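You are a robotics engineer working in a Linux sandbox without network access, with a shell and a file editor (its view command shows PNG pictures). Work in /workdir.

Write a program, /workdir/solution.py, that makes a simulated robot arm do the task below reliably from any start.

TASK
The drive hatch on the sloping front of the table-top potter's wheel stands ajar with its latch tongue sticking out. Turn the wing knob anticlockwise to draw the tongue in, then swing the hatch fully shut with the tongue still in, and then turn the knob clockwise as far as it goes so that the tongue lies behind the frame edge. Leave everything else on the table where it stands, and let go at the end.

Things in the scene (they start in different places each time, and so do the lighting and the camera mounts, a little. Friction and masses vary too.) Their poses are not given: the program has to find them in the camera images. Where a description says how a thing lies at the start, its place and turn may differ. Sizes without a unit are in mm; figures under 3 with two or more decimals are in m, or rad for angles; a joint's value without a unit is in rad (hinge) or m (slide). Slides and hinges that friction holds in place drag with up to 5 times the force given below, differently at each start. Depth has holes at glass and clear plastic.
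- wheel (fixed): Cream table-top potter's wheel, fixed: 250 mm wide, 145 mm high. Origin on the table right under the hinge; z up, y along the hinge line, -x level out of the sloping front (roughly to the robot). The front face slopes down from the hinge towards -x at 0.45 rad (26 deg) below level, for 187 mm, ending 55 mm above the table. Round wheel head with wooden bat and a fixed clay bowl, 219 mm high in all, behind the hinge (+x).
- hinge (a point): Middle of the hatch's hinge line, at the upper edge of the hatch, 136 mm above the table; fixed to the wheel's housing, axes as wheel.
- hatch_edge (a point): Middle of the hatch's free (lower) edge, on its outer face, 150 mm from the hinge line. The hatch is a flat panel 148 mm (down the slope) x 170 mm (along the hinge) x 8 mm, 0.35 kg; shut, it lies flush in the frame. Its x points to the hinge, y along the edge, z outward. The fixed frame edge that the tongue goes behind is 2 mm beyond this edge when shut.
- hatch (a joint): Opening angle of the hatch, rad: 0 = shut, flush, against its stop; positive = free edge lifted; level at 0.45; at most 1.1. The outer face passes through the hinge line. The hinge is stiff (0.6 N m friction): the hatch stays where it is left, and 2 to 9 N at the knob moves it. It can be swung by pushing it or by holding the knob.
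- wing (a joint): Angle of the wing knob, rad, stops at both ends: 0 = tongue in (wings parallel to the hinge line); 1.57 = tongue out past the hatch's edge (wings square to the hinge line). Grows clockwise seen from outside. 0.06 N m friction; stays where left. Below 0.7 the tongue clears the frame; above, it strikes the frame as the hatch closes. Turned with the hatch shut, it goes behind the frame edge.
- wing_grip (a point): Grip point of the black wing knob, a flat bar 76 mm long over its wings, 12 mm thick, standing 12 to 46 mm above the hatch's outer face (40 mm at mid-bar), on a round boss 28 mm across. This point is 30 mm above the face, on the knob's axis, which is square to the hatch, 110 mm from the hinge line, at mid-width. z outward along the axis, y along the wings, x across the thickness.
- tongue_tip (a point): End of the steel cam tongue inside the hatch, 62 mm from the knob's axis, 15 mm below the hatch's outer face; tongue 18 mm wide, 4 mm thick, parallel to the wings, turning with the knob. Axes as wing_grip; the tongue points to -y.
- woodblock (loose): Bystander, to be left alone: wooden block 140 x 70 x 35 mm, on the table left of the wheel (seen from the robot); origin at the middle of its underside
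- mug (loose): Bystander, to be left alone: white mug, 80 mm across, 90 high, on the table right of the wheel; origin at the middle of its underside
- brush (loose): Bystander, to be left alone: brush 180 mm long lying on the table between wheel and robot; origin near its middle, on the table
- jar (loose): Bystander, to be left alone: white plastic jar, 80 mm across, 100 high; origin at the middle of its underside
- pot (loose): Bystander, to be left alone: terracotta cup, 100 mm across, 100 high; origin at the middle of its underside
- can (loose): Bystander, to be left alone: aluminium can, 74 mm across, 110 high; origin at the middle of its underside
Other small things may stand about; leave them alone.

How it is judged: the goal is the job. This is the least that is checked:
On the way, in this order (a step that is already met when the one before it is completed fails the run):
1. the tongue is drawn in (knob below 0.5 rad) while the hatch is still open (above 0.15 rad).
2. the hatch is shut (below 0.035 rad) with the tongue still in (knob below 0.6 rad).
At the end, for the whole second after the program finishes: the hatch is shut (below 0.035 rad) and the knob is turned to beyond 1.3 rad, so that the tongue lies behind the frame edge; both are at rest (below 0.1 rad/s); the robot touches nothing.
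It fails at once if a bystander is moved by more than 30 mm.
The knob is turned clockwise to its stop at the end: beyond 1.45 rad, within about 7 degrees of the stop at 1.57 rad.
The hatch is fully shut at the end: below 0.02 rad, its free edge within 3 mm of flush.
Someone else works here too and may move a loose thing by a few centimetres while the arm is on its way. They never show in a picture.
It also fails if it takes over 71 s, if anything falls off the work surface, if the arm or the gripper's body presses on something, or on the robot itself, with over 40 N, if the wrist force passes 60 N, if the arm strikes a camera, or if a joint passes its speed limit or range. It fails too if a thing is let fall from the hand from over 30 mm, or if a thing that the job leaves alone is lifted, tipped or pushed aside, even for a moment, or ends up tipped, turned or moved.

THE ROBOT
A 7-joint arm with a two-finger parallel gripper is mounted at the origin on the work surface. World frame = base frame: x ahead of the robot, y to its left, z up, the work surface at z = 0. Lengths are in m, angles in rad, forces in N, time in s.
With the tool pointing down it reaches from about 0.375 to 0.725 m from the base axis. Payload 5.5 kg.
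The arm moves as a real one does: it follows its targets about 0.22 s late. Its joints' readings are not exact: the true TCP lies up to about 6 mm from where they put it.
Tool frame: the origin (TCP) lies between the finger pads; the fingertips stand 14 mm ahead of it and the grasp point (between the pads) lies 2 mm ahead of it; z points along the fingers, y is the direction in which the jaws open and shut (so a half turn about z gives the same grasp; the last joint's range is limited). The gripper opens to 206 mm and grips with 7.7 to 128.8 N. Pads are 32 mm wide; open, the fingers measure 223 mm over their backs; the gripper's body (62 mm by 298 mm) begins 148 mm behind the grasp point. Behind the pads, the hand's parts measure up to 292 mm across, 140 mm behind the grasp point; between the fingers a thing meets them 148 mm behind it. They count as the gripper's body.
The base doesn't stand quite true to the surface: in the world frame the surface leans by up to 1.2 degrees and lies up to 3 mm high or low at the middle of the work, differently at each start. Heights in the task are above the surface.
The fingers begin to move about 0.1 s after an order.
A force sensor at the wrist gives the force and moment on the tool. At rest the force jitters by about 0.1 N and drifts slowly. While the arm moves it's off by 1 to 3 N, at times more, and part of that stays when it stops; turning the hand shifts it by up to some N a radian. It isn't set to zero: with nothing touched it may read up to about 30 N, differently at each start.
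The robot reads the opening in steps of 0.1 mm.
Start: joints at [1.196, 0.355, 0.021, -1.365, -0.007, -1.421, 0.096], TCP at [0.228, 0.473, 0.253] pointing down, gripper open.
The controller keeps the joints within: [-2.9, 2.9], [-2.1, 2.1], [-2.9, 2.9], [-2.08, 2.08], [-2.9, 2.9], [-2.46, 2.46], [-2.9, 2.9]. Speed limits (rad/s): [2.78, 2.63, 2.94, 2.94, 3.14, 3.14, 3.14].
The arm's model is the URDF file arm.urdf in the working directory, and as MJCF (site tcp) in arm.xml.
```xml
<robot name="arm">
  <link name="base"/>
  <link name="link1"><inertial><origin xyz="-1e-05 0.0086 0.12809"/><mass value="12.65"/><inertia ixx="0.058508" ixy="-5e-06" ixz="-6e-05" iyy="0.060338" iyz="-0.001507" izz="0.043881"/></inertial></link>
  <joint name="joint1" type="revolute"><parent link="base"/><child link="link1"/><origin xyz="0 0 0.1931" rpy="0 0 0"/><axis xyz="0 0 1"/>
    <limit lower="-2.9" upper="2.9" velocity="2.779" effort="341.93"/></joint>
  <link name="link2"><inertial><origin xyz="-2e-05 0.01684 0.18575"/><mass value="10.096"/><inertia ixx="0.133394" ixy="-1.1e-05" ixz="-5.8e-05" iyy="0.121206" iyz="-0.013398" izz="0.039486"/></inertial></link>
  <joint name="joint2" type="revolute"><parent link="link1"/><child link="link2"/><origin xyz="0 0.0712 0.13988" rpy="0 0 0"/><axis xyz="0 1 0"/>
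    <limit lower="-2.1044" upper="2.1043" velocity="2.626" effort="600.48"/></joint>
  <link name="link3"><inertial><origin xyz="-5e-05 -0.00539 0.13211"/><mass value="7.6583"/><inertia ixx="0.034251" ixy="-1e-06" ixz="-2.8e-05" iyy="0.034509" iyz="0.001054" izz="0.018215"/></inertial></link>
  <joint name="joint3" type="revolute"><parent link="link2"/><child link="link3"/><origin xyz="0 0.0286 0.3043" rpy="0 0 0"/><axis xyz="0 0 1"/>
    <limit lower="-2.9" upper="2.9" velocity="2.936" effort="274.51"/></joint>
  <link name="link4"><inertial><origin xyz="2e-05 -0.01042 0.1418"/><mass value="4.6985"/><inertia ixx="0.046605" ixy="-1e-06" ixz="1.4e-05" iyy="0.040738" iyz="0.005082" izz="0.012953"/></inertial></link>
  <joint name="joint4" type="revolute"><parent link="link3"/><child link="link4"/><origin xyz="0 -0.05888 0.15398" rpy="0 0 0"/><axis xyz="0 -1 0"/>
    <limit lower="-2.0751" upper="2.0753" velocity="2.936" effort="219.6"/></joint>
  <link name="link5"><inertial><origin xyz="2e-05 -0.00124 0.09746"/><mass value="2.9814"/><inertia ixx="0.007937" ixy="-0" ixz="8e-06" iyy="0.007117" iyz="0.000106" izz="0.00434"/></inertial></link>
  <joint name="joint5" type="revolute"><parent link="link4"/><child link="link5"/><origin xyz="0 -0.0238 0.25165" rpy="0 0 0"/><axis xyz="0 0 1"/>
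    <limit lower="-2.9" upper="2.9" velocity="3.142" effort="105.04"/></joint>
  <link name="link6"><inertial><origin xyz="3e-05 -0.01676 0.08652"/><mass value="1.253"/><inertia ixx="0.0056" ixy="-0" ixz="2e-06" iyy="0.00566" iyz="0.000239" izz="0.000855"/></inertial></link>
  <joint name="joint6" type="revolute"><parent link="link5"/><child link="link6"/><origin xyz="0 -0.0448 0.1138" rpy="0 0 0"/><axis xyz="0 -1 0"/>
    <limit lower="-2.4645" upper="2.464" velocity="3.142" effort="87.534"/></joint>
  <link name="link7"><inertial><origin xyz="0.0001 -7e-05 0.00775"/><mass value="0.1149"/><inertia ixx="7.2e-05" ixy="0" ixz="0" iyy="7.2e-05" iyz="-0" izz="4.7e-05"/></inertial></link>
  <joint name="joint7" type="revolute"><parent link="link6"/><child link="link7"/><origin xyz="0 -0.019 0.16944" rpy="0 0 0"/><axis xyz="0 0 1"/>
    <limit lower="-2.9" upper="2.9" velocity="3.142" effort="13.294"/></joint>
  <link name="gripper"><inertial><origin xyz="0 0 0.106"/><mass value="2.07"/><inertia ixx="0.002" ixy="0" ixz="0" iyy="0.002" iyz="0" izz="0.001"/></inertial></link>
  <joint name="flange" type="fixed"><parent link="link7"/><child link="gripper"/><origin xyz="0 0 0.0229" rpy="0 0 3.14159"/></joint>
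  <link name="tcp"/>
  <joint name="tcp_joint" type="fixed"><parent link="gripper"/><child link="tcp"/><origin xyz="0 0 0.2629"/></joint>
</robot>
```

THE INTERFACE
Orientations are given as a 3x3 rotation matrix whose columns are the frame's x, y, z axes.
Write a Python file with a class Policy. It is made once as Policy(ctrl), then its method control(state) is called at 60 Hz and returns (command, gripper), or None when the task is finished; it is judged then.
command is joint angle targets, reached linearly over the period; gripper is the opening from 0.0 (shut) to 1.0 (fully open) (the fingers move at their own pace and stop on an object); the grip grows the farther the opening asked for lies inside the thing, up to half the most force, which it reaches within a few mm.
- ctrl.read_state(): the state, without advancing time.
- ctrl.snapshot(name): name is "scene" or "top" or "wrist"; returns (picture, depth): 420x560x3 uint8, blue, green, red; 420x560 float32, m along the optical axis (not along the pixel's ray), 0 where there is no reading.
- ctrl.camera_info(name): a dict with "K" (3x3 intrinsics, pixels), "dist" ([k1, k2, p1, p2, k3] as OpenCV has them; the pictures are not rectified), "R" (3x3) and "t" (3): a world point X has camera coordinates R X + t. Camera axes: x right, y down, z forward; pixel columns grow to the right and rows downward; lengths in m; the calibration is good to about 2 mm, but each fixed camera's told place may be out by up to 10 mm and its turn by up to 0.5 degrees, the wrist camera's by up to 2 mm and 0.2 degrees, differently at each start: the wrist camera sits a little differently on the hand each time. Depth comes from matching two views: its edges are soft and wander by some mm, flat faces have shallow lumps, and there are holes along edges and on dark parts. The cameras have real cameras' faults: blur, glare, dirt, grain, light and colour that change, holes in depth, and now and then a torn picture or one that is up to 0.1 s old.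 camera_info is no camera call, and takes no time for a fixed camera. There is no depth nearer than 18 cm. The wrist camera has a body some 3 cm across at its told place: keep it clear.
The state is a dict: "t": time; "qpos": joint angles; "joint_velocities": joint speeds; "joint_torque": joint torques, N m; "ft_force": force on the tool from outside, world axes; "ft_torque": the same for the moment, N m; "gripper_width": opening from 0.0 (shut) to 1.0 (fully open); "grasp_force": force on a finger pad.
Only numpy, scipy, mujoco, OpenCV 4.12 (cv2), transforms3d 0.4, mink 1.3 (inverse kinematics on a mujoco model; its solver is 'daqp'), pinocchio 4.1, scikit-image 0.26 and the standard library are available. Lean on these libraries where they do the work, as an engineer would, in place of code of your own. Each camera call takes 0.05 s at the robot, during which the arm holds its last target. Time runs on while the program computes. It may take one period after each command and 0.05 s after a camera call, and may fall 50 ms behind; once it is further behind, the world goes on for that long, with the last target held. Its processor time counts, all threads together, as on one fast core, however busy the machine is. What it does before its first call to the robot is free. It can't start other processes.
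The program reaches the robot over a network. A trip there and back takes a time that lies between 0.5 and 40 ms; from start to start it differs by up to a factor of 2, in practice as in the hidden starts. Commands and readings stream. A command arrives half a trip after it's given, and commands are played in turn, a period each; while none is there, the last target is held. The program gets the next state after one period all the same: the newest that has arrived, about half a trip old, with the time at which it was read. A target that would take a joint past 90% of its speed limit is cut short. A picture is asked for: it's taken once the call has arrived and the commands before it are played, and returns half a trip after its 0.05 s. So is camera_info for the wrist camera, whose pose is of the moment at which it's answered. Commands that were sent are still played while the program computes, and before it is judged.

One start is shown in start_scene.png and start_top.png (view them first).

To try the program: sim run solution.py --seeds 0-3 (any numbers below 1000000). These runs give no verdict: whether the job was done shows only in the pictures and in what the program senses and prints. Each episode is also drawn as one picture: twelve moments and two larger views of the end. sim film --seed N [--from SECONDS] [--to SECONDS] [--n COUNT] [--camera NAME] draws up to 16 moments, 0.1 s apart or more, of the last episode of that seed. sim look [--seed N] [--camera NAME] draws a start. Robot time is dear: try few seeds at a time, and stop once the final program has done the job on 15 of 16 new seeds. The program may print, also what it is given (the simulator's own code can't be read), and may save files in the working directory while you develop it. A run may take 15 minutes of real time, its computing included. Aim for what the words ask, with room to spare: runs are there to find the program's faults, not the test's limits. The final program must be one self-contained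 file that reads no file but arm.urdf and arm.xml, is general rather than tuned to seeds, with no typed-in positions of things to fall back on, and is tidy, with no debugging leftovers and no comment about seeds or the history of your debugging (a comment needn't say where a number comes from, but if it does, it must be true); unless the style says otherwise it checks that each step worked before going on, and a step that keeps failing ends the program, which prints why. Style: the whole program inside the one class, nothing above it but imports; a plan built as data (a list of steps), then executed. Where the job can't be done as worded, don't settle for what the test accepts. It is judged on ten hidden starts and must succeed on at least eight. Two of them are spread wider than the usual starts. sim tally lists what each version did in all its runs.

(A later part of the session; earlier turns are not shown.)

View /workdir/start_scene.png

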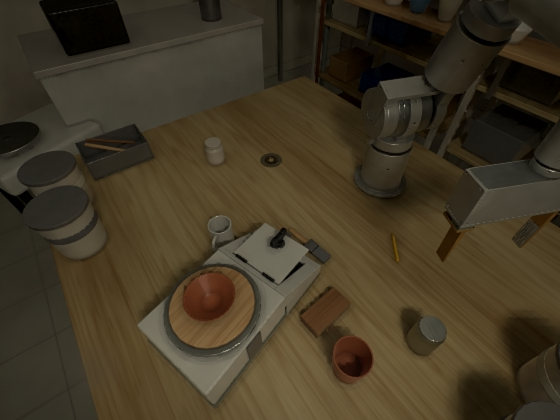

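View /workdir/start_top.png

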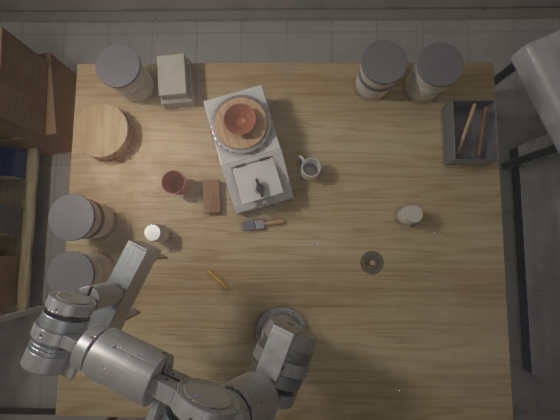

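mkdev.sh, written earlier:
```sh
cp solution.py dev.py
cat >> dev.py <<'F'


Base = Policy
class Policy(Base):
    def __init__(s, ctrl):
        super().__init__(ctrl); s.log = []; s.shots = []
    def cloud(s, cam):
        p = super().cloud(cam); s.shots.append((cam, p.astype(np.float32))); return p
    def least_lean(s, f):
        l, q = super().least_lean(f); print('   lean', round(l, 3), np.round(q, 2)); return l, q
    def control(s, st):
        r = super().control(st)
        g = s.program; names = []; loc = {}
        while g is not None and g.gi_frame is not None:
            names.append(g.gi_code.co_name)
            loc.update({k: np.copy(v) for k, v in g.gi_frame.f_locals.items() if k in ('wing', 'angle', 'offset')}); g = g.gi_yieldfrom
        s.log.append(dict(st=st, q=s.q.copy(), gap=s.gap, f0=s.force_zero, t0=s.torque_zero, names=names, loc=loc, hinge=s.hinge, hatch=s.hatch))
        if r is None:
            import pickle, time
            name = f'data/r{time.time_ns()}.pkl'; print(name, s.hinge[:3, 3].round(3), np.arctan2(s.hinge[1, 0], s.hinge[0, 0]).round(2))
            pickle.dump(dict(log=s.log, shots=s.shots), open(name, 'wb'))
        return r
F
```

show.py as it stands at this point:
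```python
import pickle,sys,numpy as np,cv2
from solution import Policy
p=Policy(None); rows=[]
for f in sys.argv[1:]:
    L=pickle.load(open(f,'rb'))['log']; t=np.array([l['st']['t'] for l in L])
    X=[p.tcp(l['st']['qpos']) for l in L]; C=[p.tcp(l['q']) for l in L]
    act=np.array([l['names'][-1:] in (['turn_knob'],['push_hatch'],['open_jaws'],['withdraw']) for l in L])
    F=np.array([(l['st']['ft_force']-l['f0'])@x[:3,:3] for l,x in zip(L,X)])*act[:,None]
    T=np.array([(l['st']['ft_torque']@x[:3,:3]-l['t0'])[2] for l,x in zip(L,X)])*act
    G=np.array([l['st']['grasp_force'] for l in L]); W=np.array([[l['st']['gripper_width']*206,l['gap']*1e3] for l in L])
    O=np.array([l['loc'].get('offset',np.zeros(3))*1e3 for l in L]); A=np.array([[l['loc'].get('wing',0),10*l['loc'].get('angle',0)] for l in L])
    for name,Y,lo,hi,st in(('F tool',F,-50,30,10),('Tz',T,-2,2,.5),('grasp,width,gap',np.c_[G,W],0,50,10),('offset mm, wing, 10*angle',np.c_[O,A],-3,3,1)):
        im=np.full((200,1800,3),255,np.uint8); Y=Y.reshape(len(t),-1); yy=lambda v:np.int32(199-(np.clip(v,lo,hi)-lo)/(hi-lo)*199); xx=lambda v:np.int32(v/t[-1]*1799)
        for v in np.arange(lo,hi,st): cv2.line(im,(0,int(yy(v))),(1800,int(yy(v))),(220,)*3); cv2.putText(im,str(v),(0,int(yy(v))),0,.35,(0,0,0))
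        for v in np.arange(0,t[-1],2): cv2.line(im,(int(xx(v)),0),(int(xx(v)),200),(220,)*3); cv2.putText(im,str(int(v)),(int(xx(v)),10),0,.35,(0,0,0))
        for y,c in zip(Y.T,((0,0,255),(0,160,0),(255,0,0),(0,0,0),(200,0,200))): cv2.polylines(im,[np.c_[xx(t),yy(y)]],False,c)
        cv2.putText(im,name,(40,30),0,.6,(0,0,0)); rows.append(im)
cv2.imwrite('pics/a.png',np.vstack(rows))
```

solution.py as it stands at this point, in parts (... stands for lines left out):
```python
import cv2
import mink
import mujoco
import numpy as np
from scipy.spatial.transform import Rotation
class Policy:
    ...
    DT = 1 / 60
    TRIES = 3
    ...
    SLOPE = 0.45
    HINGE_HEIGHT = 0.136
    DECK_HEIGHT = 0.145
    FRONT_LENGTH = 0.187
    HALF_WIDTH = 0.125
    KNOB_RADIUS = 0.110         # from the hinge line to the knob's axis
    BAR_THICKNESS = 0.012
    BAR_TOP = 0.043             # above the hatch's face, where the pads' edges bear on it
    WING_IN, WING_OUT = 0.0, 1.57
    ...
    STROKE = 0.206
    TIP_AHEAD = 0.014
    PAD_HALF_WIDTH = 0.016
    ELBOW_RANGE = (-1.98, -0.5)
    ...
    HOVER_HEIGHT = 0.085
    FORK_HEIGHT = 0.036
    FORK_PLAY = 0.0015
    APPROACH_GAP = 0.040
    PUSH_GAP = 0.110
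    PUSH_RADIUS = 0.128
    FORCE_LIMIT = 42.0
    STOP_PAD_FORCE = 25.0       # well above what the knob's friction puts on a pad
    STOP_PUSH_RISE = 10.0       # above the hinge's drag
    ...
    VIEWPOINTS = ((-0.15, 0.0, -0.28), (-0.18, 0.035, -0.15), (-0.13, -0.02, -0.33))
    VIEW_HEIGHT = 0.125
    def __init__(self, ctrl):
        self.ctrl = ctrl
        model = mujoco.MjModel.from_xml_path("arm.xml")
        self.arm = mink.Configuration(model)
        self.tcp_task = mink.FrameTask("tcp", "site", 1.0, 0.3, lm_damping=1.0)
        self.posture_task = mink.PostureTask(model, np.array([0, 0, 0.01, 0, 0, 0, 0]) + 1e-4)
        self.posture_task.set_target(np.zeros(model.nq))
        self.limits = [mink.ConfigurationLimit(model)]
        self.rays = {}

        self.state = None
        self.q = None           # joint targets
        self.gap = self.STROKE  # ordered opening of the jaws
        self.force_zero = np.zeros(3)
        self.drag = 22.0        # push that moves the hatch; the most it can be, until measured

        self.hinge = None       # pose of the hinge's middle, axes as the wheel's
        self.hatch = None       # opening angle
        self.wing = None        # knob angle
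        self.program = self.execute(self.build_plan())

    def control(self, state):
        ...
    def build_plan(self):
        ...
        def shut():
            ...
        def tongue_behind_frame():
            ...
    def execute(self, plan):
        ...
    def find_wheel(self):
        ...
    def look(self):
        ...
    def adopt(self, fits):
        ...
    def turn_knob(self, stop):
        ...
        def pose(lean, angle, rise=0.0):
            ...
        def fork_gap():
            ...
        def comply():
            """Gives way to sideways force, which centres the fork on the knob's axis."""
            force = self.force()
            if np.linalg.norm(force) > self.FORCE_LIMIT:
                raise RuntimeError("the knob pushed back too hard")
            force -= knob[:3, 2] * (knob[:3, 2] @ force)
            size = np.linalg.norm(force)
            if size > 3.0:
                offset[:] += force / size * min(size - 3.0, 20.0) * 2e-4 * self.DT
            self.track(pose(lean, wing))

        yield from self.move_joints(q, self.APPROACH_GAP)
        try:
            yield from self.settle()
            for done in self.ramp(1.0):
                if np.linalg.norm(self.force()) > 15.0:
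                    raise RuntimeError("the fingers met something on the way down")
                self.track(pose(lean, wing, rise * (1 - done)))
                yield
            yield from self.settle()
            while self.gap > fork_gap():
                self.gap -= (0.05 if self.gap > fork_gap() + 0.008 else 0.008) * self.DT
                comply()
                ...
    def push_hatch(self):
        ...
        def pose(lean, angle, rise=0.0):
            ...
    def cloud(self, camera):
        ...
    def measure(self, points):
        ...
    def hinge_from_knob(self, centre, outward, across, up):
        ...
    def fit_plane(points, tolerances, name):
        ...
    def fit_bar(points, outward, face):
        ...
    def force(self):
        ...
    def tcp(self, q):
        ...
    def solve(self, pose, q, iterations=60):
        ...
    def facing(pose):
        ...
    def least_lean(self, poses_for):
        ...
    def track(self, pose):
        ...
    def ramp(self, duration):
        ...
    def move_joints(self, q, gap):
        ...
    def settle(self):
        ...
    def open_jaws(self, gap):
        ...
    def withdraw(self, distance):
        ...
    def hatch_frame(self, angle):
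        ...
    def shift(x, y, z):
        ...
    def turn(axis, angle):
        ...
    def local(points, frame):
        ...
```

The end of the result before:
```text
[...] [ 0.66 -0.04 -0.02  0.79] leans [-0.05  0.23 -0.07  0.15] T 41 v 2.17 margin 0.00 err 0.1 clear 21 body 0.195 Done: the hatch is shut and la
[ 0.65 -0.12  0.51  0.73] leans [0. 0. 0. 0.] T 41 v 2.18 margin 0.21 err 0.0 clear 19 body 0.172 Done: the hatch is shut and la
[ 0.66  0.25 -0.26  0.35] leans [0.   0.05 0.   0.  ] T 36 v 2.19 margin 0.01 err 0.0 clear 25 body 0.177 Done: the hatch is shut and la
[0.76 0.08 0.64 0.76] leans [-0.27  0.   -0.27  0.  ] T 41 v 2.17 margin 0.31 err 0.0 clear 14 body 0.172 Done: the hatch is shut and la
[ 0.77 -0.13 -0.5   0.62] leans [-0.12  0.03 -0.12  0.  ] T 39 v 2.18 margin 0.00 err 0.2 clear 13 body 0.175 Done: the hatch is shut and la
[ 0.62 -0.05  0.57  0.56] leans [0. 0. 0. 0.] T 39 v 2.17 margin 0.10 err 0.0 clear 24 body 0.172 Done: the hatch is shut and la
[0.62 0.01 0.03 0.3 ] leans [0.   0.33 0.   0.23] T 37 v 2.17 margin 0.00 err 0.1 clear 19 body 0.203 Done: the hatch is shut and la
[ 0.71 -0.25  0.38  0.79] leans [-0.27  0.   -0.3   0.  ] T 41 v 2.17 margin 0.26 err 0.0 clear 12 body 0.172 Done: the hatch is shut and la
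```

```bash
cd /workdir; python - <<'E'
s=open('solution.py').read()
s=s.replace("[mink.ConfigurationLimit(model)]","[mink.ConfigurationLimit(model, min_distance_from_limits=0.03)]")
open('solution.py','w').write(s)
E
OMP_NUM_THREADS=1 python dry.py | awk '{for(i=1;i<=NF;i++) if($i=="margin") printf "%s/%s ",$(i+1),$(i+3)}'; echo; sh mkdev.sh; sim run dev.py --seeds 10-13 && python show.py $(ls data/r*.pkl | tail -4) && python -c "
import cv2; a=cv2.imread('pics/a.png'); import numpy as np
cv2.imwrite('pics/a.png',np.vstack([a[i*800+j*200:i*800+j*200+200] for i in range(4) for j in (0,2)]))"
```

View /workdir/pics/a.png

```text
0.03/0.3 0.13/0.0 0.72/0.0 0.03/0.2 0.06/0.0 0.03/0.1 0.03/0.2 0.07/0.0 0.03/0.1 0.21/0.0 0.49/0.0 0.05/0.0 0.03/0.2 0.57/0.0 0.03/0.2 0.18/0.0 0.03/0.1 0.22/0.0 0.72/0.0 0.72/0.0 0.24/0.0 0.27/0.0 0.38/0.0 0.38/0.0 0.23/0.0 0.03/0.0 0.07/0.0 0.03/0.1 0.07/0.0 0.63/0.0 0.03/0.2 0.39/0.0 0.03/0.2 0.21/0.0 0.03/0.1 0.31/0.0 0.03/0.3 0.10/0.0 0.03/0.1 0.26/0.0 
seed 10: ran (38.92 s, 0.28 s of it while the program computed)
  peaks (forces smoothed over 0.04 s; joint_speed as a share of its limit): {'wrist_N': 24.33, 'joint_speed': 0.66}
  printed:
    3.0 s, find the hatch: hatch at 0.587 rad, knob at 1.08 rad.
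       lean 0.0 [-0.13  0.67  0.   -0.9   0.07 -1.71 -0.3 ]
    14.9 s, draw the tongue in: hatch at 0.589 rad, knob at 0.01 rad.
       lean 0.175 [ 0.1   0.27 -0.   -1.81 -0.22 -0.87  0.85]
       lean 0.0 [-0.14  0.71 -0.   -0.87  0.1  -1.75  0.49]
    25.8 s, swing the hatch shut: hatch at -0.002 rad, knob at -0.01 rad.
       lean 0.075 [ 0.15  0.23 -0.   -1.93 -0.37 -0.75  0.22]
    37.4 s, turn the knob to its stop: hatch at -0.001 rad, knob at 1.57 rad.
    Done: the hatch is shut and latched.
    data/r1799214058607253009.pkl [ 0.664 -0.149  0.137] -0.62
seed 11: ran (37.13 s, 0.37 s of it while the program computed)
  peaks (forces smoothed over 0.04 s; joint_speed as a share of its limit): {'wrist_N': 27.74, 'joint_speed': 0.65}
  printed:
    3.1 s, find the hatch: hatch at 0.396 rad, knob at 1.26 rad.
       lean 0.0 [ 0.05  0.41  0.   -1.4  -0.01 -1.27 -0.7 ]
    14.6 s, draw the tongue in: hatch at 0.389 rad, knob at 0.00 rad.
       lean 0.225 [ 0.07  0.25 -0.   -1.81 -0.04 -0.85  0.12]
       lean 0.0 [ 0.05  0.44 -0.   -1.39 -0.01 -1.3   0.08]
    23.6 s, swing the hatch shut: hatch at 0.001 rad, knob at -0.01 rad.
       lean 0.125 [ 0.08  0.19 -0.   -1.92 -0.06 -0.69 -0.64]
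    35.6 s, turn the knob to its stop: hatch at 0.002 rad, knob at 1.58 rad.
    Done: the hatch is shut and latched.
    data/r1799214056449820284.pkl [ 0.685 -0.027  0.137] -0.03
seed 12: ran (37.53 s, 0.28 s of it while the program computed)
  peaks (forces smoothed over 0.04 s; joint_speed as a share of its limit): {'wrist_N': 23.8, 'joint_speed': 0.66}
  printed:
    2.4 s, find the hatch: hatch at 0.426 rad, knob at 1.44 rad.
       lean 0.0 [ 0.39  0.44  0.   -1.33 -0.02 -1.34 -0.44]
    14.3 s, draw the tongue in: hatch at 0.427 rad, knob at 0.01 rad.
       lean 0.225 [ 0.48  0.25 -0.   -1.81 -0.14 -0.87  0.51]
       lean 0.0 [ 0.38  0.47 -0.   -1.31  0.   -1.39  0.34]
    24.4 s, swing the hatch shut: hatch at 0.001 rad, knob at 0.00 rad.
       lean 0.125 [ 0.51  0.2  -0.   -1.93 -0.23 -0.72 -0.17]
    36.1 s, turn the knob to its stop: hatch at -0.000 rad, knob at 1.58 rad.
    Done: the hatch is shut and latched.
    data/r1799214058623863394.pkl [0.662 0.169 0.142] 0.04
seed 13: ran (39.33 s, 0.26 s of it while the program computed)
  peaks (forces smoothed over 0.04 s; joint_speed as a share of its limit): {'wrist_N': 26.6, 'joint_speed': 0.65}
  printed:
    3.1 s, find the hatch: hatch at 0.542 rad, knob at 1.39 rad.
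       lean 0.0 [ 0.02  0.66  0.   -0.93  0.   -1.65 -0.8 ]
    15.1 s, draw the tongue in: hatch at 0.541 rad, knob at -0.00 rad.
       lean 0.125 [ 0.01  0.22 -0.   -1.87  0.02 -0.73 -0.04]
       lean 0.0 [ 0.02  0.7   0.   -0.91  0.   -1.69 -0.02]
    25.9 s, swing the hatch shut: hatch at -0.002 rad, knob at -0.01 rad.
       lean 0.05 [ 0.01  0.19 -0.   -1.94  0.03 -0.62 -0.83]
    37.9 s, turn the knob to its stop: hatch at -0.003 rad, knob at 1.58 rad.
    Done: the hatch is shut and latched.
    data/r1799214058279908701.pkl [ 0.707 -0.028  0.139] 0.04
seed 10 drawn, picture: /workdir/pics/film_14_10.png
seed 11 drawn, picture: /workdir/pics/film_14_11.png
seed 12 drawn, picture: /workdir/pics/film_14_12.png
seed 13 drawn, picture: /workdir/pics/film_14_13.png
4 run
```

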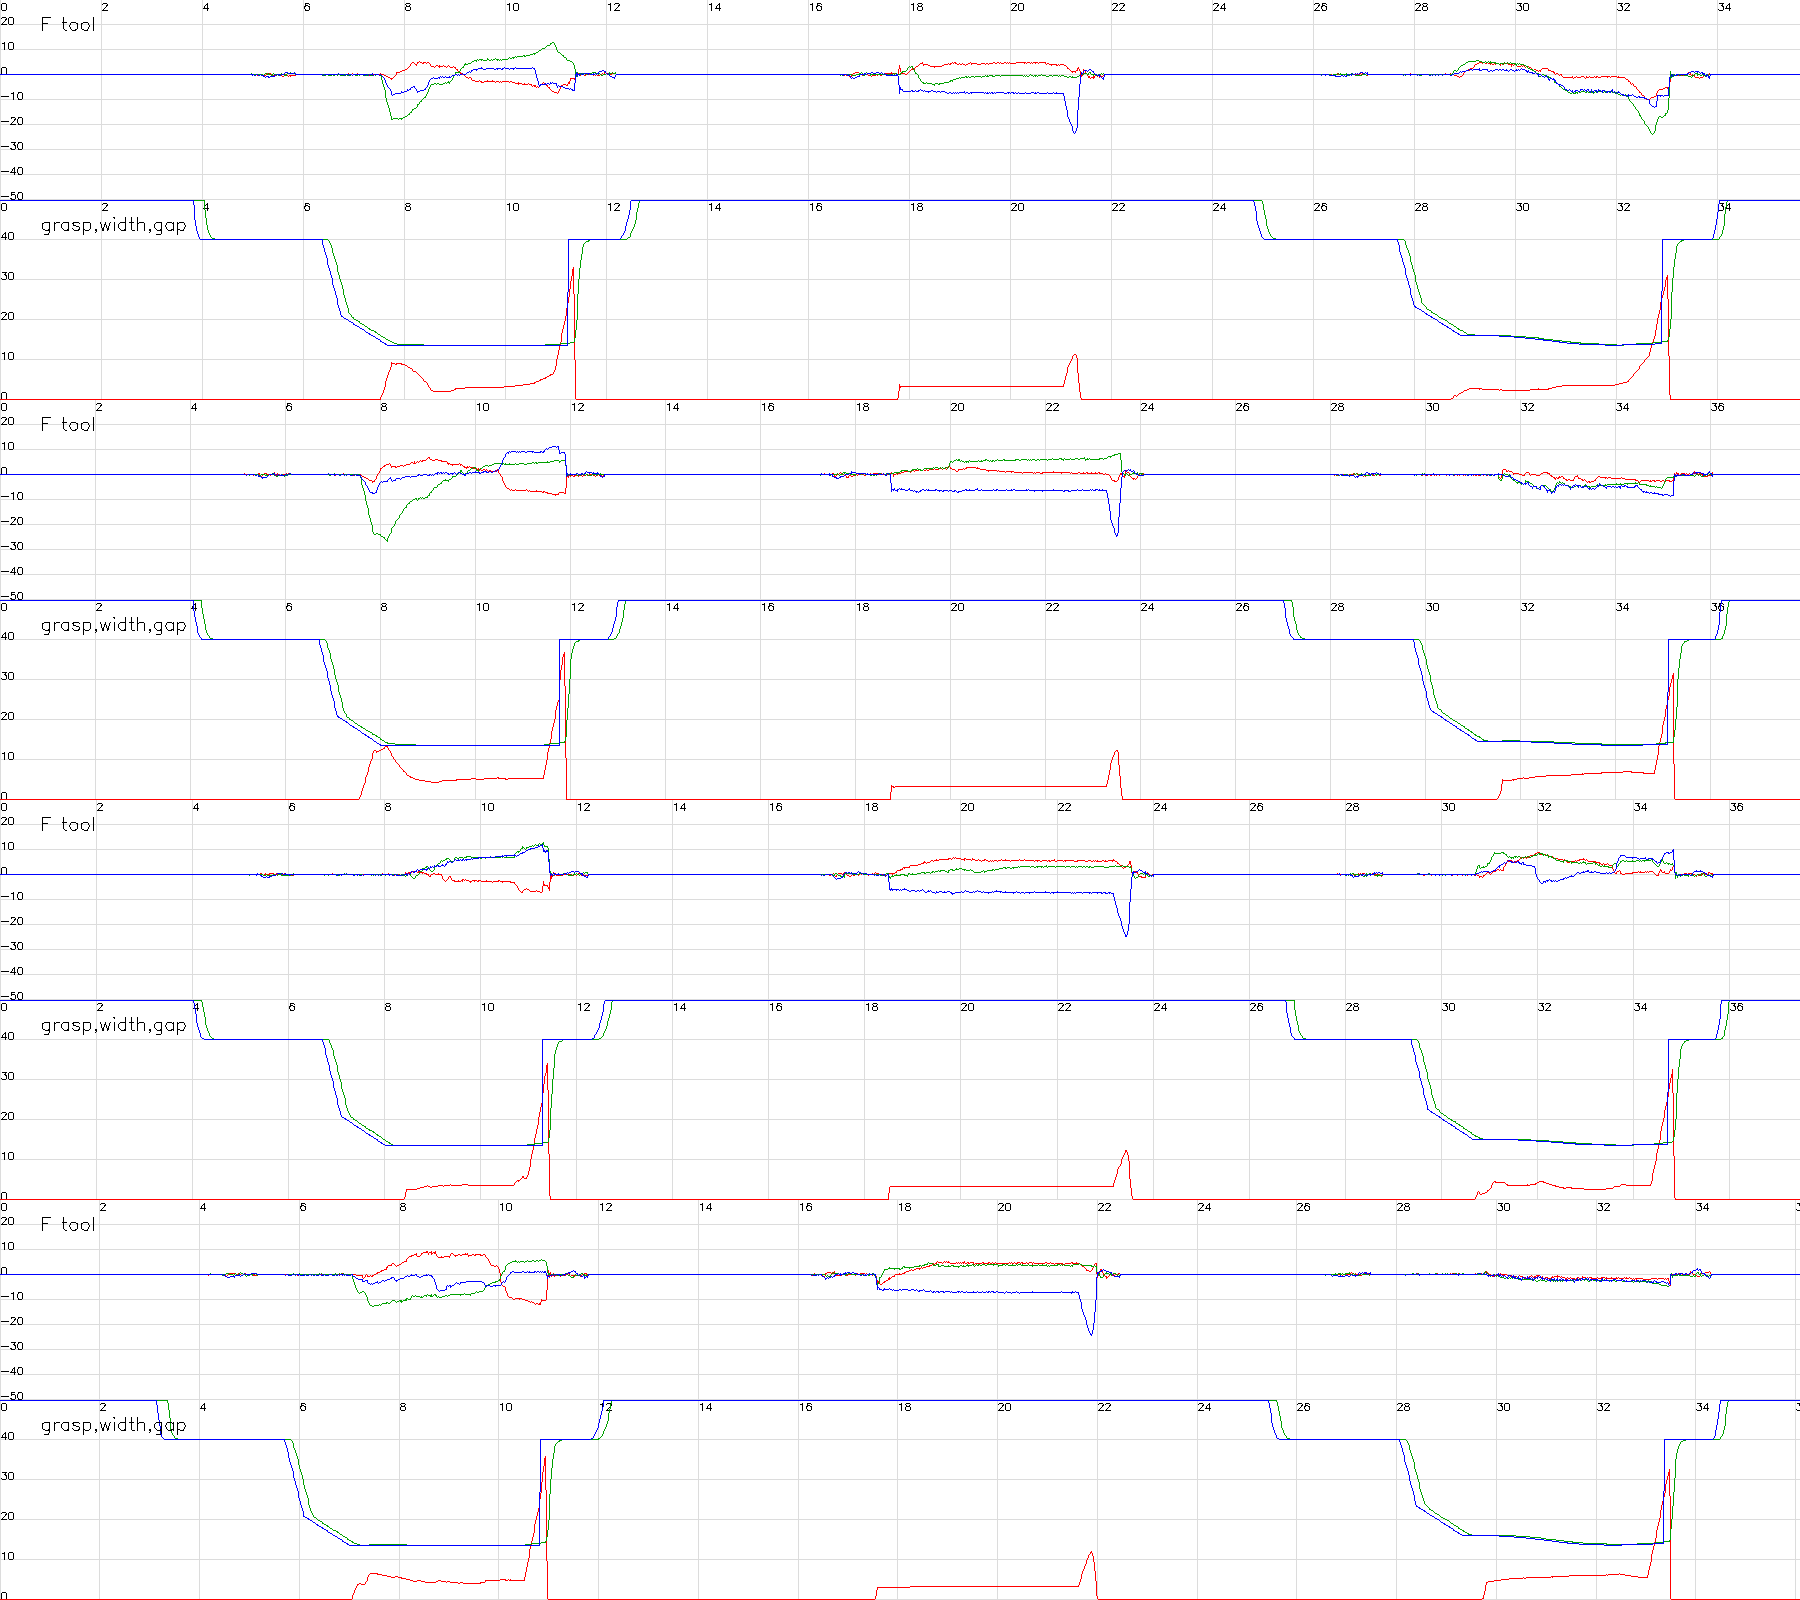

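```bash
cd /workdir; python - <<'E'
s=open('solution.py').read()
a='''                self.gap -= (0.05 if self.gap > fork_gap() + 0.008 else 0.008) * self.DT
'''
assert a in s
s=s.replace(a,'''                speed = 0.05 if self.gap > fork_gap() + 0.012 else 0.008
                if np.linalg.norm(self.force()) > 6.0:
                    speed = 0.002       # one finger touches first: leave the hand time to give way
                self.gap -= speed * self.DT
''')
s=s.replace("push that moves the hatch; the most it can be, until measured","push that moves the hatch; a high guess until it is measured")
open('solution.py','w').write(s)
import pickle,glob,numpy as np
from solution import Policy
np.set_printoptions(precision=3,suppress=True,linewidth=190)
for f in sorted(glob.glob('data/r*.pkl')):
    d=pickle.load(open(f,'rb')); p=Policy(None); p.hinge=d['log'][-1]['hinge']; o=[]
    for c,P in d['shots'][1:]:
        try: H,a,w=p.measure(P.astype(float)); o.append([*(1e3*p.local(H[:3,3],p.hinge)),a,w])
        except RuntimeError as e: print(e)
    o=np.array(o); print(len(o),'hinge spread mm',np.ptp(o[:,:3],axis=0),'final a',o[-3:,3],'final w',o[-3:,4])
E
cat solution.py
```

```text
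12 hinge spread mm [3.227 1.614 1.77 ] final a [-0.005 -0.005 -0.003] final w [1.575 1.58  1.57 ]
12 hinge spread mm [3.74  1.206 1.34 ] final a [-0.002 -0.001 -0.003] final w [1.585 1.588 1.582]
12 hinge spread mm [2.615 1.035 1.264] final a [ 0.002  0.002 -0.   ] final w [1.577 1.585 1.584]
12 hinge spread mm [3.16  1.148 1.313] final a [-0.003 -0.003 -0.001] final w [1.599 1.573 1.578]
12 hinge spread mm [3.564 1.658 1.502] final a [-0.001  0.    -0.002] final w [1.577 1.573 1.572]
12 hinge spread mm [3.269 2.448 1.429] final a [ 0.001 -0.    -0.001] final w [1.571 1.584 1.576]
import cv2
import mink
import mujoco
import numpy as np
from scipy.spatial.transform import Rotation


class Policy:
    """Draws in the latch tongue, shuts the potter's wheel's hatch and latches it.

    The top camera finds the wheel; the wrist camera measures hatch and knob before and
    after every step. The knob is turned with the jaws as a fork, a little wider than the
    bar, so that the hand can lean off the knob's axis where the elbow's range demands it.
    The hatch is pushed shut with a fingertip on either side of the knob.

    Actions are generators that yield once per control period. Poses are 4x4 matrices.
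    Units are m, rad, N and s.
    """

    DT = 1 / 60
    TRIES = 3

    # The wheel.
    SLOPE = 0.45
    HINGE_HEIGHT = 0.136
    DECK_HEIGHT = 0.145
    FRONT_LENGTH = 0.187
    HALF_WIDTH = 0.125
    KNOB_RADIUS = 0.110         # from the hinge line to the knob's axis
    BAR_THICKNESS = 0.012
    BAR_TOP = 0.043             # above the hatch's face, where the pads' edges bear on it
    WING_IN, WING_OUT = 0.0, 1.57

    # The hand.
    STROKE = 0.206
    TIP_AHEAD = 0.014
    PAD_HALF_WIDTH = 0.016
    ELBOW_RANGE = (-1.98, -0.5)

    # How the hand works on the hatch. Heights are the TCP's, above the hatch's face.
    HOVER_HEIGHT = 0.085
    FORK_HEIGHT = 0.036
    FORK_PLAY = 0.0015
    APPROACH_GAP = 0.040
    PUSH_GAP = 0.110
    PUSH_RADIUS = 0.128
    FORCE_LIMIT = 42.0
    STOP_PAD_FORCE = 25.0       # well above what the knob's friction puts on a pad
    STOP_PUSH_RISE = 10.0       # above the hinge's drag

    # Where the TCP stands for a look, in the hinge's frame: x, y and tilt from upright.
    VIEWPOINTS = ((-0.15, 0.0, -0.28), (-0.18, 0.035, -0.15), (-0.13, -0.02, -0.33))
    VIEW_HEIGHT = 0.125

    def __init__(self, ctrl):
        self.ctrl = ctrl
        model = mujoco.MjModel.from_xml_path("arm.xml")
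        self.arm = mink.Configuration(model)
        self.tcp_task = mink.FrameTask("tcp", "site", 1.0, 0.3, lm_damping=1.0)
        self.posture_task = mink.PostureTask(model, np.array([0, 0, 0.01, 0, 0, 0, 0]) + 1e-4)
        self.posture_task.set_target(np.zeros(model.nq))
        self.limits = [mink.ConfigurationLimit(model, min_distance_from_limits=0.03)]
        self.rays = {}

        self.state = None
        self.q = None           # joint targets
        self.gap = self.STROKE  # ordered opening of the jaws
        self.force_zero = np.zeros(3)
        self.drag = 22.0        # push that moves the hatch; a high guess until it is measured

        self.hinge = None       # pose of the hinge's middle, axes as the wheel's
        self.hatch = None       # opening angle
        self.wing = None        # knob angle
        self.program = self.execute(self.build_plan())

    def control(self, state):
        self.state = state
        if self.q is None:
            self.q = np.array(state["qpos"])
        try:
            next(self.program)
        except StopIteration:
            return None
        return self.q.copy(), self.gap / self.STROKE

    # ------------------------------------------------------------------ the plan

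    def build_plan(self):
        """Each step has an action, and a goal that the wrist camera must confirm."""
        def shut():
            return self.hatch < 0.012

        def tongue_behind_frame():
            return self.hatch < 0.05 and self.wing > 1.3

        return [
            dict(name="find the hatch", action=self.find_wheel,
                 goal=lambda: self.hatch is not None),
            dict(name="draw the tongue in", action=lambda: self.turn_knob(self.WING_IN),
                 goal=lambda: self.wing < 0.25 or shut() or tongue_behind_frame()),
            dict(name="swing the hatch shut", action=self.push_hatch,
                 goal=shut),
            dict(name="turn the knob to its stop", action=lambda: self.turn_knob(self.WING_OUT),
                 goal=lambda: self.wing > 1.49),
        ]

    def execute(self, plan):
        """Always works on the first step whose goal is unmet, so one that comes undone is redone."""
        tries = {step["name"]: 0 for step in plan}
        while step := next((step for step in plan if not step["goal"]()), None):
            name = step["name"]
            if tries[name] == self.TRIES:
                print(f"Gave up: {self.TRIES} tries to {name} did not bring it about.")
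                return
            tries[name] += 1
            try:
                yield from step["action"]()
            except RuntimeError as error:
                print(f"Could not {name}: {error}.")
            if self.hinge is None:
                continue
            try:
                yield from self.look()
            except RuntimeError as error:
                print(f"Gave up: cannot check the step '{name}': {error}.")
                return
            print(f"{self.state['t']:.1f} s, {name}: hatch at {self.hatch:.3f} rad, knob at {self.wing:.2f} rad.")
        print("Done: the hatch is shut and latched.")

    # ------------------------------------------------------------------ actions

    def find_wheel(self):
        """Places the hinge roughly, by matching the housing's shape to the top camera's depth."""
        yield
        cell, corner, size = 0.008, np.array([0.0, -0.72]), 180
        points = self.cloud("top")
        near = (np.abs(points - [0.55, 0, 0]) < [0.35, 0.6, 0.04]).all(axis=1)
        up, level = self.fit_plane(points[near], (0.02, 0.01, 0.008), "table")
        heights = np.zeros((size, size), np.float32)
        index = np.rint((points[:, :2] - corner) / cell).astype(int)
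        inside = ((index >= 0) & (index < size)).all(axis=1)
        np.maximum.at(heights, (index[inside, 1], index[inside, 0]),
                      np.clip(points[inside] @ up - level, 0, self.DECK_HEIGHT).astype(np.float32))
        heights = cv2.medianBlur(heights, 3)

        x, y = np.meshgrid(np.arange(-26, 35) * cell, np.arange(-20, 21) * cell)
        shape = np.minimum(self.HINGE_HEIGHT + x * np.tan(self.SLOPE), self.DECK_HEIGHT)
        shape[(np.abs(y) < 0.085) & (x > -0.145) & (x < 0)] = self.HINGE_HEIGHT
        shape[np.abs(y) > self.HALF_WIDTH + cell / 2] = 0
        shape[x < -self.FRONT_LENGTH * np.cos(self.SLOPE) - cell / 2] = 0
        matches = []
        for yaw in np.arange(-1.2, 1.2, 0.03):
            turn = cv2.getRotationMatrix2D((size / 2, size / 2), np.degrees(yaw), 1)
            turned = cv2.warpAffine(heights, turn, (size, size))
            cost, _, at, _ = cv2.minMaxLoc(cv2.matchTemplate(turned, shape.astype(np.float32), cv2.TM_SQDIFF))
            origin = cv2.invertAffineTransform(turn) @ [at[0] - x[0, 0] / cell, at[1] - y[0, 0] / cell, 1]
            matches.append((cost, yaw, *(corner + origin * cell)))
        cost, yaw, *place = min(matches)
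        if np.sqrt(cost / shape.size) > 0.04:
            raise RuntimeError("nothing in the top picture has the wheel's shape")
        self.hinge = self.shift(*place, self.HINGE_HEIGHT) @ self.turn("z", yaw)

    def look(self):
        """Measures hinge, hatch and knob with open jaws, from the first viewpoint that gives good fits."""
        fits, trouble = [], None
        for x, y, tilt in self.VIEWPOINTS:
            view = self.hinge @ self.shift(x, y, self.VIEW_HEIGHT) @ self.turn("y", tilt) @ self.turn("x", np.pi)
            yield from self.move_joints(self.solve(view, self.facing(view)), self.STROKE)
            yield from self.settle()
            for _ in range(6):
                try:
                    fits.append(self.measure(self.cloud("wrist")))
                except RuntimeError as error:
                    trouble = error
                if len(fits) == 3:
                    return self.adopt(fits)
                yield
        raise trouble

    def adopt(self, fits):
        """Takes the middle of several measurements as the state of the wheel."""
        hinges, hatches, wings = zip(*fits)
        self.hinge = self.shift(*np.median([hinge[:3, 3] for hinge in hinges], axis=0))
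        self.hinge[:3, :3] = Rotation.from_matrix([hinge[:3, :3] for hinge in hinges]).mean().as_matrix()
        self.hatch, self.wing = np.median(hatches), np.median(wings)

    def turn_knob(self, stop):
        """Forks the knob, turns it until the stop at the given angle is felt, and lets go."""
        knob = self.hatch_frame(self.hatch) @ self.shift(-self.KNOB_RADIUS, 0, 0)
        middle = (self.WING_IN + self.WING_OUT) / 2
        wing, offset, half_turn = self.wing, np.zeros(3), 0.0

        def pose(lean, angle, rise=0.0):
            return (self.shift(*offset) @ knob @ self.shift(0, 0, self.FORK_HEIGHT) @ self.turn("y", lean)
                    @ self.shift(0, 0, rise) @ self.turn("z", self.WING_OUT - angle + half_turn)
                    @ self.turn("x", np.pi))

        rise = self.HOVER_HEIGHT - self.FORK_HEIGHT
        lean, q = self.least_lean(lambda lean: [pose(lean, middle), pose(lean, middle, rise)])
        if abs(q[6]) > np.pi / 2:
            half_turn = np.pi * np.sign(q[6])
        q[6] += wing - middle - half_turn

        def fork_gap():
            roll = lean * np.cos(wing)
            reach = self.BAR_TOP - (self.FORK_HEIGHT - self.TIP_AHEAD)
            return self.BAR_THICKNESS * np.cos(roll) + reach * abs(np.sin(roll)) + self.FORK_PLAY

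        def comply():
            """Gives way to sideways force, which centres the fork on the knob's axis."""
            force = self.force()
            if np.linalg.norm(force) > self.FORCE_LIMIT:
                raise RuntimeError("the knob pushed back too hard")
            force -= knob[:3, 2] * (knob[:3, 2] @ force)
            size = np.linalg.norm(force)
            if size > 3.0:
                offset[:] += force / size * min(size - 3.0, 20.0) * 2e-4 * self.DT
            self.track(pose(lean, wing))

        yield from self.move_joints(q, self.APPROACH_GAP)
        try:
            yield from self.settle()
            for done in self.ramp(1.0):
                if np.linalg.norm(self.force()) > 15.0:
                    raise RuntimeError("the fingers met something on the way down")
                self.track(pose(lean, wing, rise * (1 - done)))
                yield
            yield from self.settle()
            while self.gap > fork_gap():
                speed = 0.05 if self.gap > fork_gap() + 0.012 else 0.008
                if np.linalg.norm(self.force()) > 6.0:
                    speed = 0.002       # one finger touches first: leave the hand time to give way
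                self.gap -= speed * self.DT
                comply()
                yield

            sense, speed = np.sign(stop - middle), 0.0
            while self.state["grasp_force"] < self.STOP_PAD_FORCE and sense * (wing - stop) < 0.35:
                speed = min(speed + 2.0 * self.DT, np.clip(2.5 * sense * (stop - wing), 0.15, 0.7))
                wing += sense * speed * self.DT
                self.gap = fork_gap()
                comply()
                yield
        except RuntimeError as error:
            print(f"Letting go: {error}.")
        yield from self.open_jaws(self.APPROACH_GAP)
        yield from self.withdraw(rise)

    def push_hatch(self):
        """Pushes the hatch along its arc until its stop is felt."""
        def pose(lean, angle, rise=0.0):
            height = self.TIP_AHEAD * np.cos(lean) + self.PAD_HALF_WIDTH * abs(np.sin(lean))
            return (self.hatch_frame(angle) @ self.shift(-self.PUSH_RADIUS, 0, height) @ self.turn("y", lean)
                    @ self.shift(0, 0, rise) @ self.turn("x", np.pi))

        rise, angle = self.HOVER_HEIGHT - self.TIP_AHEAD, self.hatch + 0.06
        shut_lean, _ = self.least_lean(lambda lean: [pose(lean, -0.05), pose(lean, 0, rise)])
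        open_lean, q = self.least_lean(lambda lean: [pose(lean, angle), pose(lean, angle, rise - 0.02)])
        span, leans = (0, angle), (shut_lean, open_lean)

        yield from self.move_joints(q, self.PUSH_GAP)
        yield from self.settle()
        for done in self.ramp(0.8):
            self.track(pose(open_lean, angle, (rise - 0.02) * (1 - done)))
            yield

        # Joint friction can hold the fingers back by some mm, so the arc runs on past shut.
        speed, drags = 0.0, []
        while angle > -0.15 and np.linalg.norm(self.force()) < self.FORCE_LIMIT:
            push = self.force() @ self.hatch_frame(angle)[:3, 2]
            if 0.07 < angle < self.hatch - 0.1:
                drags.append(push)
                self.drag = max(np.median(drags[-30:]), 2.0)
            elif angle <= 0.07 and push > self.drag + self.STOP_PUSH_RISE:
                break
            speed = min(speed + 0.5 * self.DT, np.clip(2.0 * (angle - 0.03), 0.03, 0.25))
            angle -= speed * self.DT
            self.track(pose(np.interp(angle, span, leans), angle))
            yield
        yield from self.withdraw(rise)

    # ------------------------------------------------------------------ perception

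    def cloud(self, camera):
        """A new picture's depth readings, as world points."""
        _, depth = self.ctrl.snapshot(camera)
        info = self.ctrl.camera_info(camera)
        if camera not in self.rays:
            pixels = np.indices(depth.shape, float)[::-1].reshape(2, -1).T.reshape(-1, 1, 2)
            rays = cv2.undistortPoints(np.ascontiguousarray(pixels), info["K"], info["dist"])
            self.rays[camera] = cv2.convertPointsToHomogeneous(rays).reshape(*depth.shape, 3)
        seen = depth > 0
        return (self.rays[camera][seen] * depth[seen, None] - info["t"]) @ info["R"]

    def measure(self, points):
        """Hinge pose, hatch angle and knob angle from a close view, starting from the known hinge."""
        sparse = points[::7]
        up, level = self.fit_plane(sparse[np.abs(sparse[:, 2]) < 0.03], (0.01, 0.004, 0.003), "table")
        hinge = self.hinge
        points = points[(np.abs(self.local(points, hinge) - [-0.08, 0, 0]) < [0.13, 0.16, 0.13]).all(axis=1)]
        for _ in range(2):
            x, y, z = self.local(points, hinge).T
            beside_knob = (np.abs(y) > 0.035) | (x > -0.06)
            on_hatch = (np.abs(y) < 0.06) & (x > -0.115) & (x < -0.025) & beside_knob
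            outward, face = self.fit_plane(points[on_hatch], (0.01, 0.005, 0.003, 0.002), "hatch")
            height = points @ outward - face
            bar = points[(height > 0.035) & (height < 0.052) & (np.abs(y) < 0.07) & (x > -0.19) & (x < -0.02)]
            centre, along = self.fit_bar(bar, outward, face)
            hinge = self.hinge_from_knob(centre, outward, hinge[:3, 1], up)

            x, y, z = self.local(points, hinge @ self.turn("y", -self.SLOPE)).T
            on_frame = (np.abs(np.abs(y) - 0.105) < 0.012) & (x > -0.175) & (x < -0.005) & (np.abs(z) < 0.015)
            front, _ = self.fit_plane(points[on_frame], (0.005, 0.003, 0.002), "frame")
            hinge = self.hinge_from_knob(centre, outward, np.cross(front, up), up)

        if (abs(np.arccos(front @ up) - self.SLOPE) > 0.025
                or abs(hinge[:3, 3] @ up - level - self.HINGE_HEIGHT) > 0.006):
            raise RuntimeError("the wrist picture does not fit the wheel's shape")
        across = hinge[:3, 1]
        hatch = np.arcsin(np.cross(front, outward) @ across)
        wing = np.arctan2(along @ np.cross(across, outward), along @ across)
        return hinge, hatch, (wing + np.pi / 4) % np.pi - np.pi / 4

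    def hinge_from_knob(self, centre, outward, across, up):
        """The hinge's pose, given the knob's foot, the hatch's normal and the hinge's direction."""
        y = across - up * (across @ up)
        y /= np.linalg.norm(y)
        hinge = self.shift(*(centre + self.KNOB_RADIUS * np.cross(y, outward)))
        hinge[:3, :3] = np.column_stack([np.cross(y, up), y, up])
        return hinge

    @staticmethod
    def fit_plane(points, tolerances, name):
        """Upward normal and offset of the plane that most points lie in."""
        inliers = points
        for tolerance in tolerances + tolerances[-1:]:
            if len(inliers) < 100:
                raise RuntimeError(f"too little of the {name} is seen")
            normal = np.linalg.eigh(np.cov(inliers.T))[1][:, 0]
            normal *= np.sign(normal[2])
            offset = np.median(inliers @ normal)
            inliers = points[np.abs(points @ normal - offset) < tolerance]
        return normal, offset

    @staticmethod
    def fit_bar(points, outward, face):
        """The knob's foot on the hatch's face and the direction of its wings."""
        points = points - np.outer(points @ outward - face, outward)
        for width in (0.02, 0.01, 0.009):
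            if len(points) < 100:
                raise RuntimeError("too little of the knob is seen")
            centre = points.mean(axis=0)
            axes = np.linalg.eigh(np.cov(points.T))[1][:, 1:]
            flat = (points - centre) @ axes
            points = points[np.abs(flat[:, 0]) < width]
        low, high = np.percentile(flat, [2, 98], axis=0)
        thickness, length = high - low
        if not (thickness < 0.018 and 0.055 < length < 0.08):
            raise RuntimeError("what stands on the hatch does not look like the knob")
        return centre + axes @ (low + high) / 2, axes[:, 1]

    def force(self):
        """Force on the tool since the arm last settled."""
        return self.state["ft_force"] - self.force_zero

    # ------------------------------------------------------------------ motion

    def tcp(self, q):
        self.arm.update(q)
        return self.arm.get_transform_frame_to_world("tcp", "site").as_matrix()

    def solve(self, pose, q, iterations=60):
        """Inverse kinematics, starting from the given joint angles."""
        self.arm.update(q)
        self.tcp_task.set_target(mink.SE3.from_matrix(pose))
        for _ in range(iterations):
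            step = mink.solve_ik(self.arm, [self.tcp_task, self.posture_task], 1.0, "daqp",
                                 damping=1e-6, limits=self.limits)
            self.arm.integrate_inplace(step, 1.0)
        return self.arm.q.copy()

    @staticmethod
    def facing(pose):
        """An elbow-up posture turned towards the pose, for inverse kinematics to start from."""
        return np.array([np.arctan2(pose[1, 3], pose[0, 3]), 0.35, 0, -1.4, 0, -1.2, 0])

    def least_lean(self, poses_for):
        """The smallest lean at which the elbow has room for all poses, and the joints at the last."""
        for lean in sorted(np.arange(-0.4, 0.41, 0.025), key=abs):
            for pose in poses_for(lean):
                q = self.solve(pose, self.facing(pose), 30)
                if not (self.ELBOW_RANGE[0] < q[3] < self.ELBOW_RANGE[1]
                        and np.allclose(self.tcp(q), pose, atol=1e-3)):
                    break
            else:
                return lean, q
        raise RuntimeError("the hatch is out of reach")

    def track(self, pose):
        self.q = self.solve(pose, self.q, 3)

    def ramp(self, duration):
        """Minimum-jerk progress from 0 to 1, one value per period."""
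        u = np.linspace(0, 1, int(duration / self.DT) + 1)[1:]
        return u ** 3 * (10 - 15 * u + 6 * u * u)

    def move_joints(self, q, gap):
        start_q, start_gap = self.q, self.gap
        speeds = np.array([0.6, 0.6, 0.6, 0.6, 0.9, 0.9, 1.15])
        for done in self.ramp(max(0.9, np.max(np.abs(q - start_q) / speeds))):
            self.q = start_q + (q - start_q) * done
            self.gap = start_gap + (gap - start_gap) * done
            yield

    def settle(self):
        """Waits for arm and jaws to reach their targets, then zeroes the force sensor."""
        for _ in range(int(1.5 / self.DT)):
            if (np.abs(self.state["qpos"] - self.q).max() < 1e-3
                    and abs(self.state["gripper_width"] * self.STROKE - self.gap) < 0.003):
                break
            yield
        readings = []
        for _ in range(8):
            yield
            readings.append(self.state["ft_force"])
        self.force_zero = np.mean(readings, axis=0)

    def open_jaws(self, gap):
        self.gap = gap
        for _ in range(int(1.5 / self.DT)):
            if self.state["gripper_width"] * self.STROKE > gap - 0.005:
                break
            yield

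    def withdraw(self, distance):
        """Backs straight out along the fingers."""
        start = self.tcp(self.q)
        for done in self.ramp(0.7):
            self.track(start @ self.shift(0, 0, -distance * done))
            yield

    # ------------------------------------------------------------------ geometry

    def hatch_frame(self, angle):
        """At the hinge's middle: z out of the hatch's face, -x towards its free edge."""
        return self.hinge @ self.turn("y", angle - self.SLOPE)

    @staticmethod
    def shift(x, y, z):
        pose = np.eye(4)
        pose[:3, 3] = x, y, z
        return pose

    @staticmethod
    def turn(axis, angle):
        pose = np.eye(4)
        pose[:3, :3] = Rotation.from_euler(axis, angle).as_matrix()
        return pose

    @staticmethod
    def local(points, frame):
        return (points - frame[:3, 3]) @ frame[:3, :3]
```

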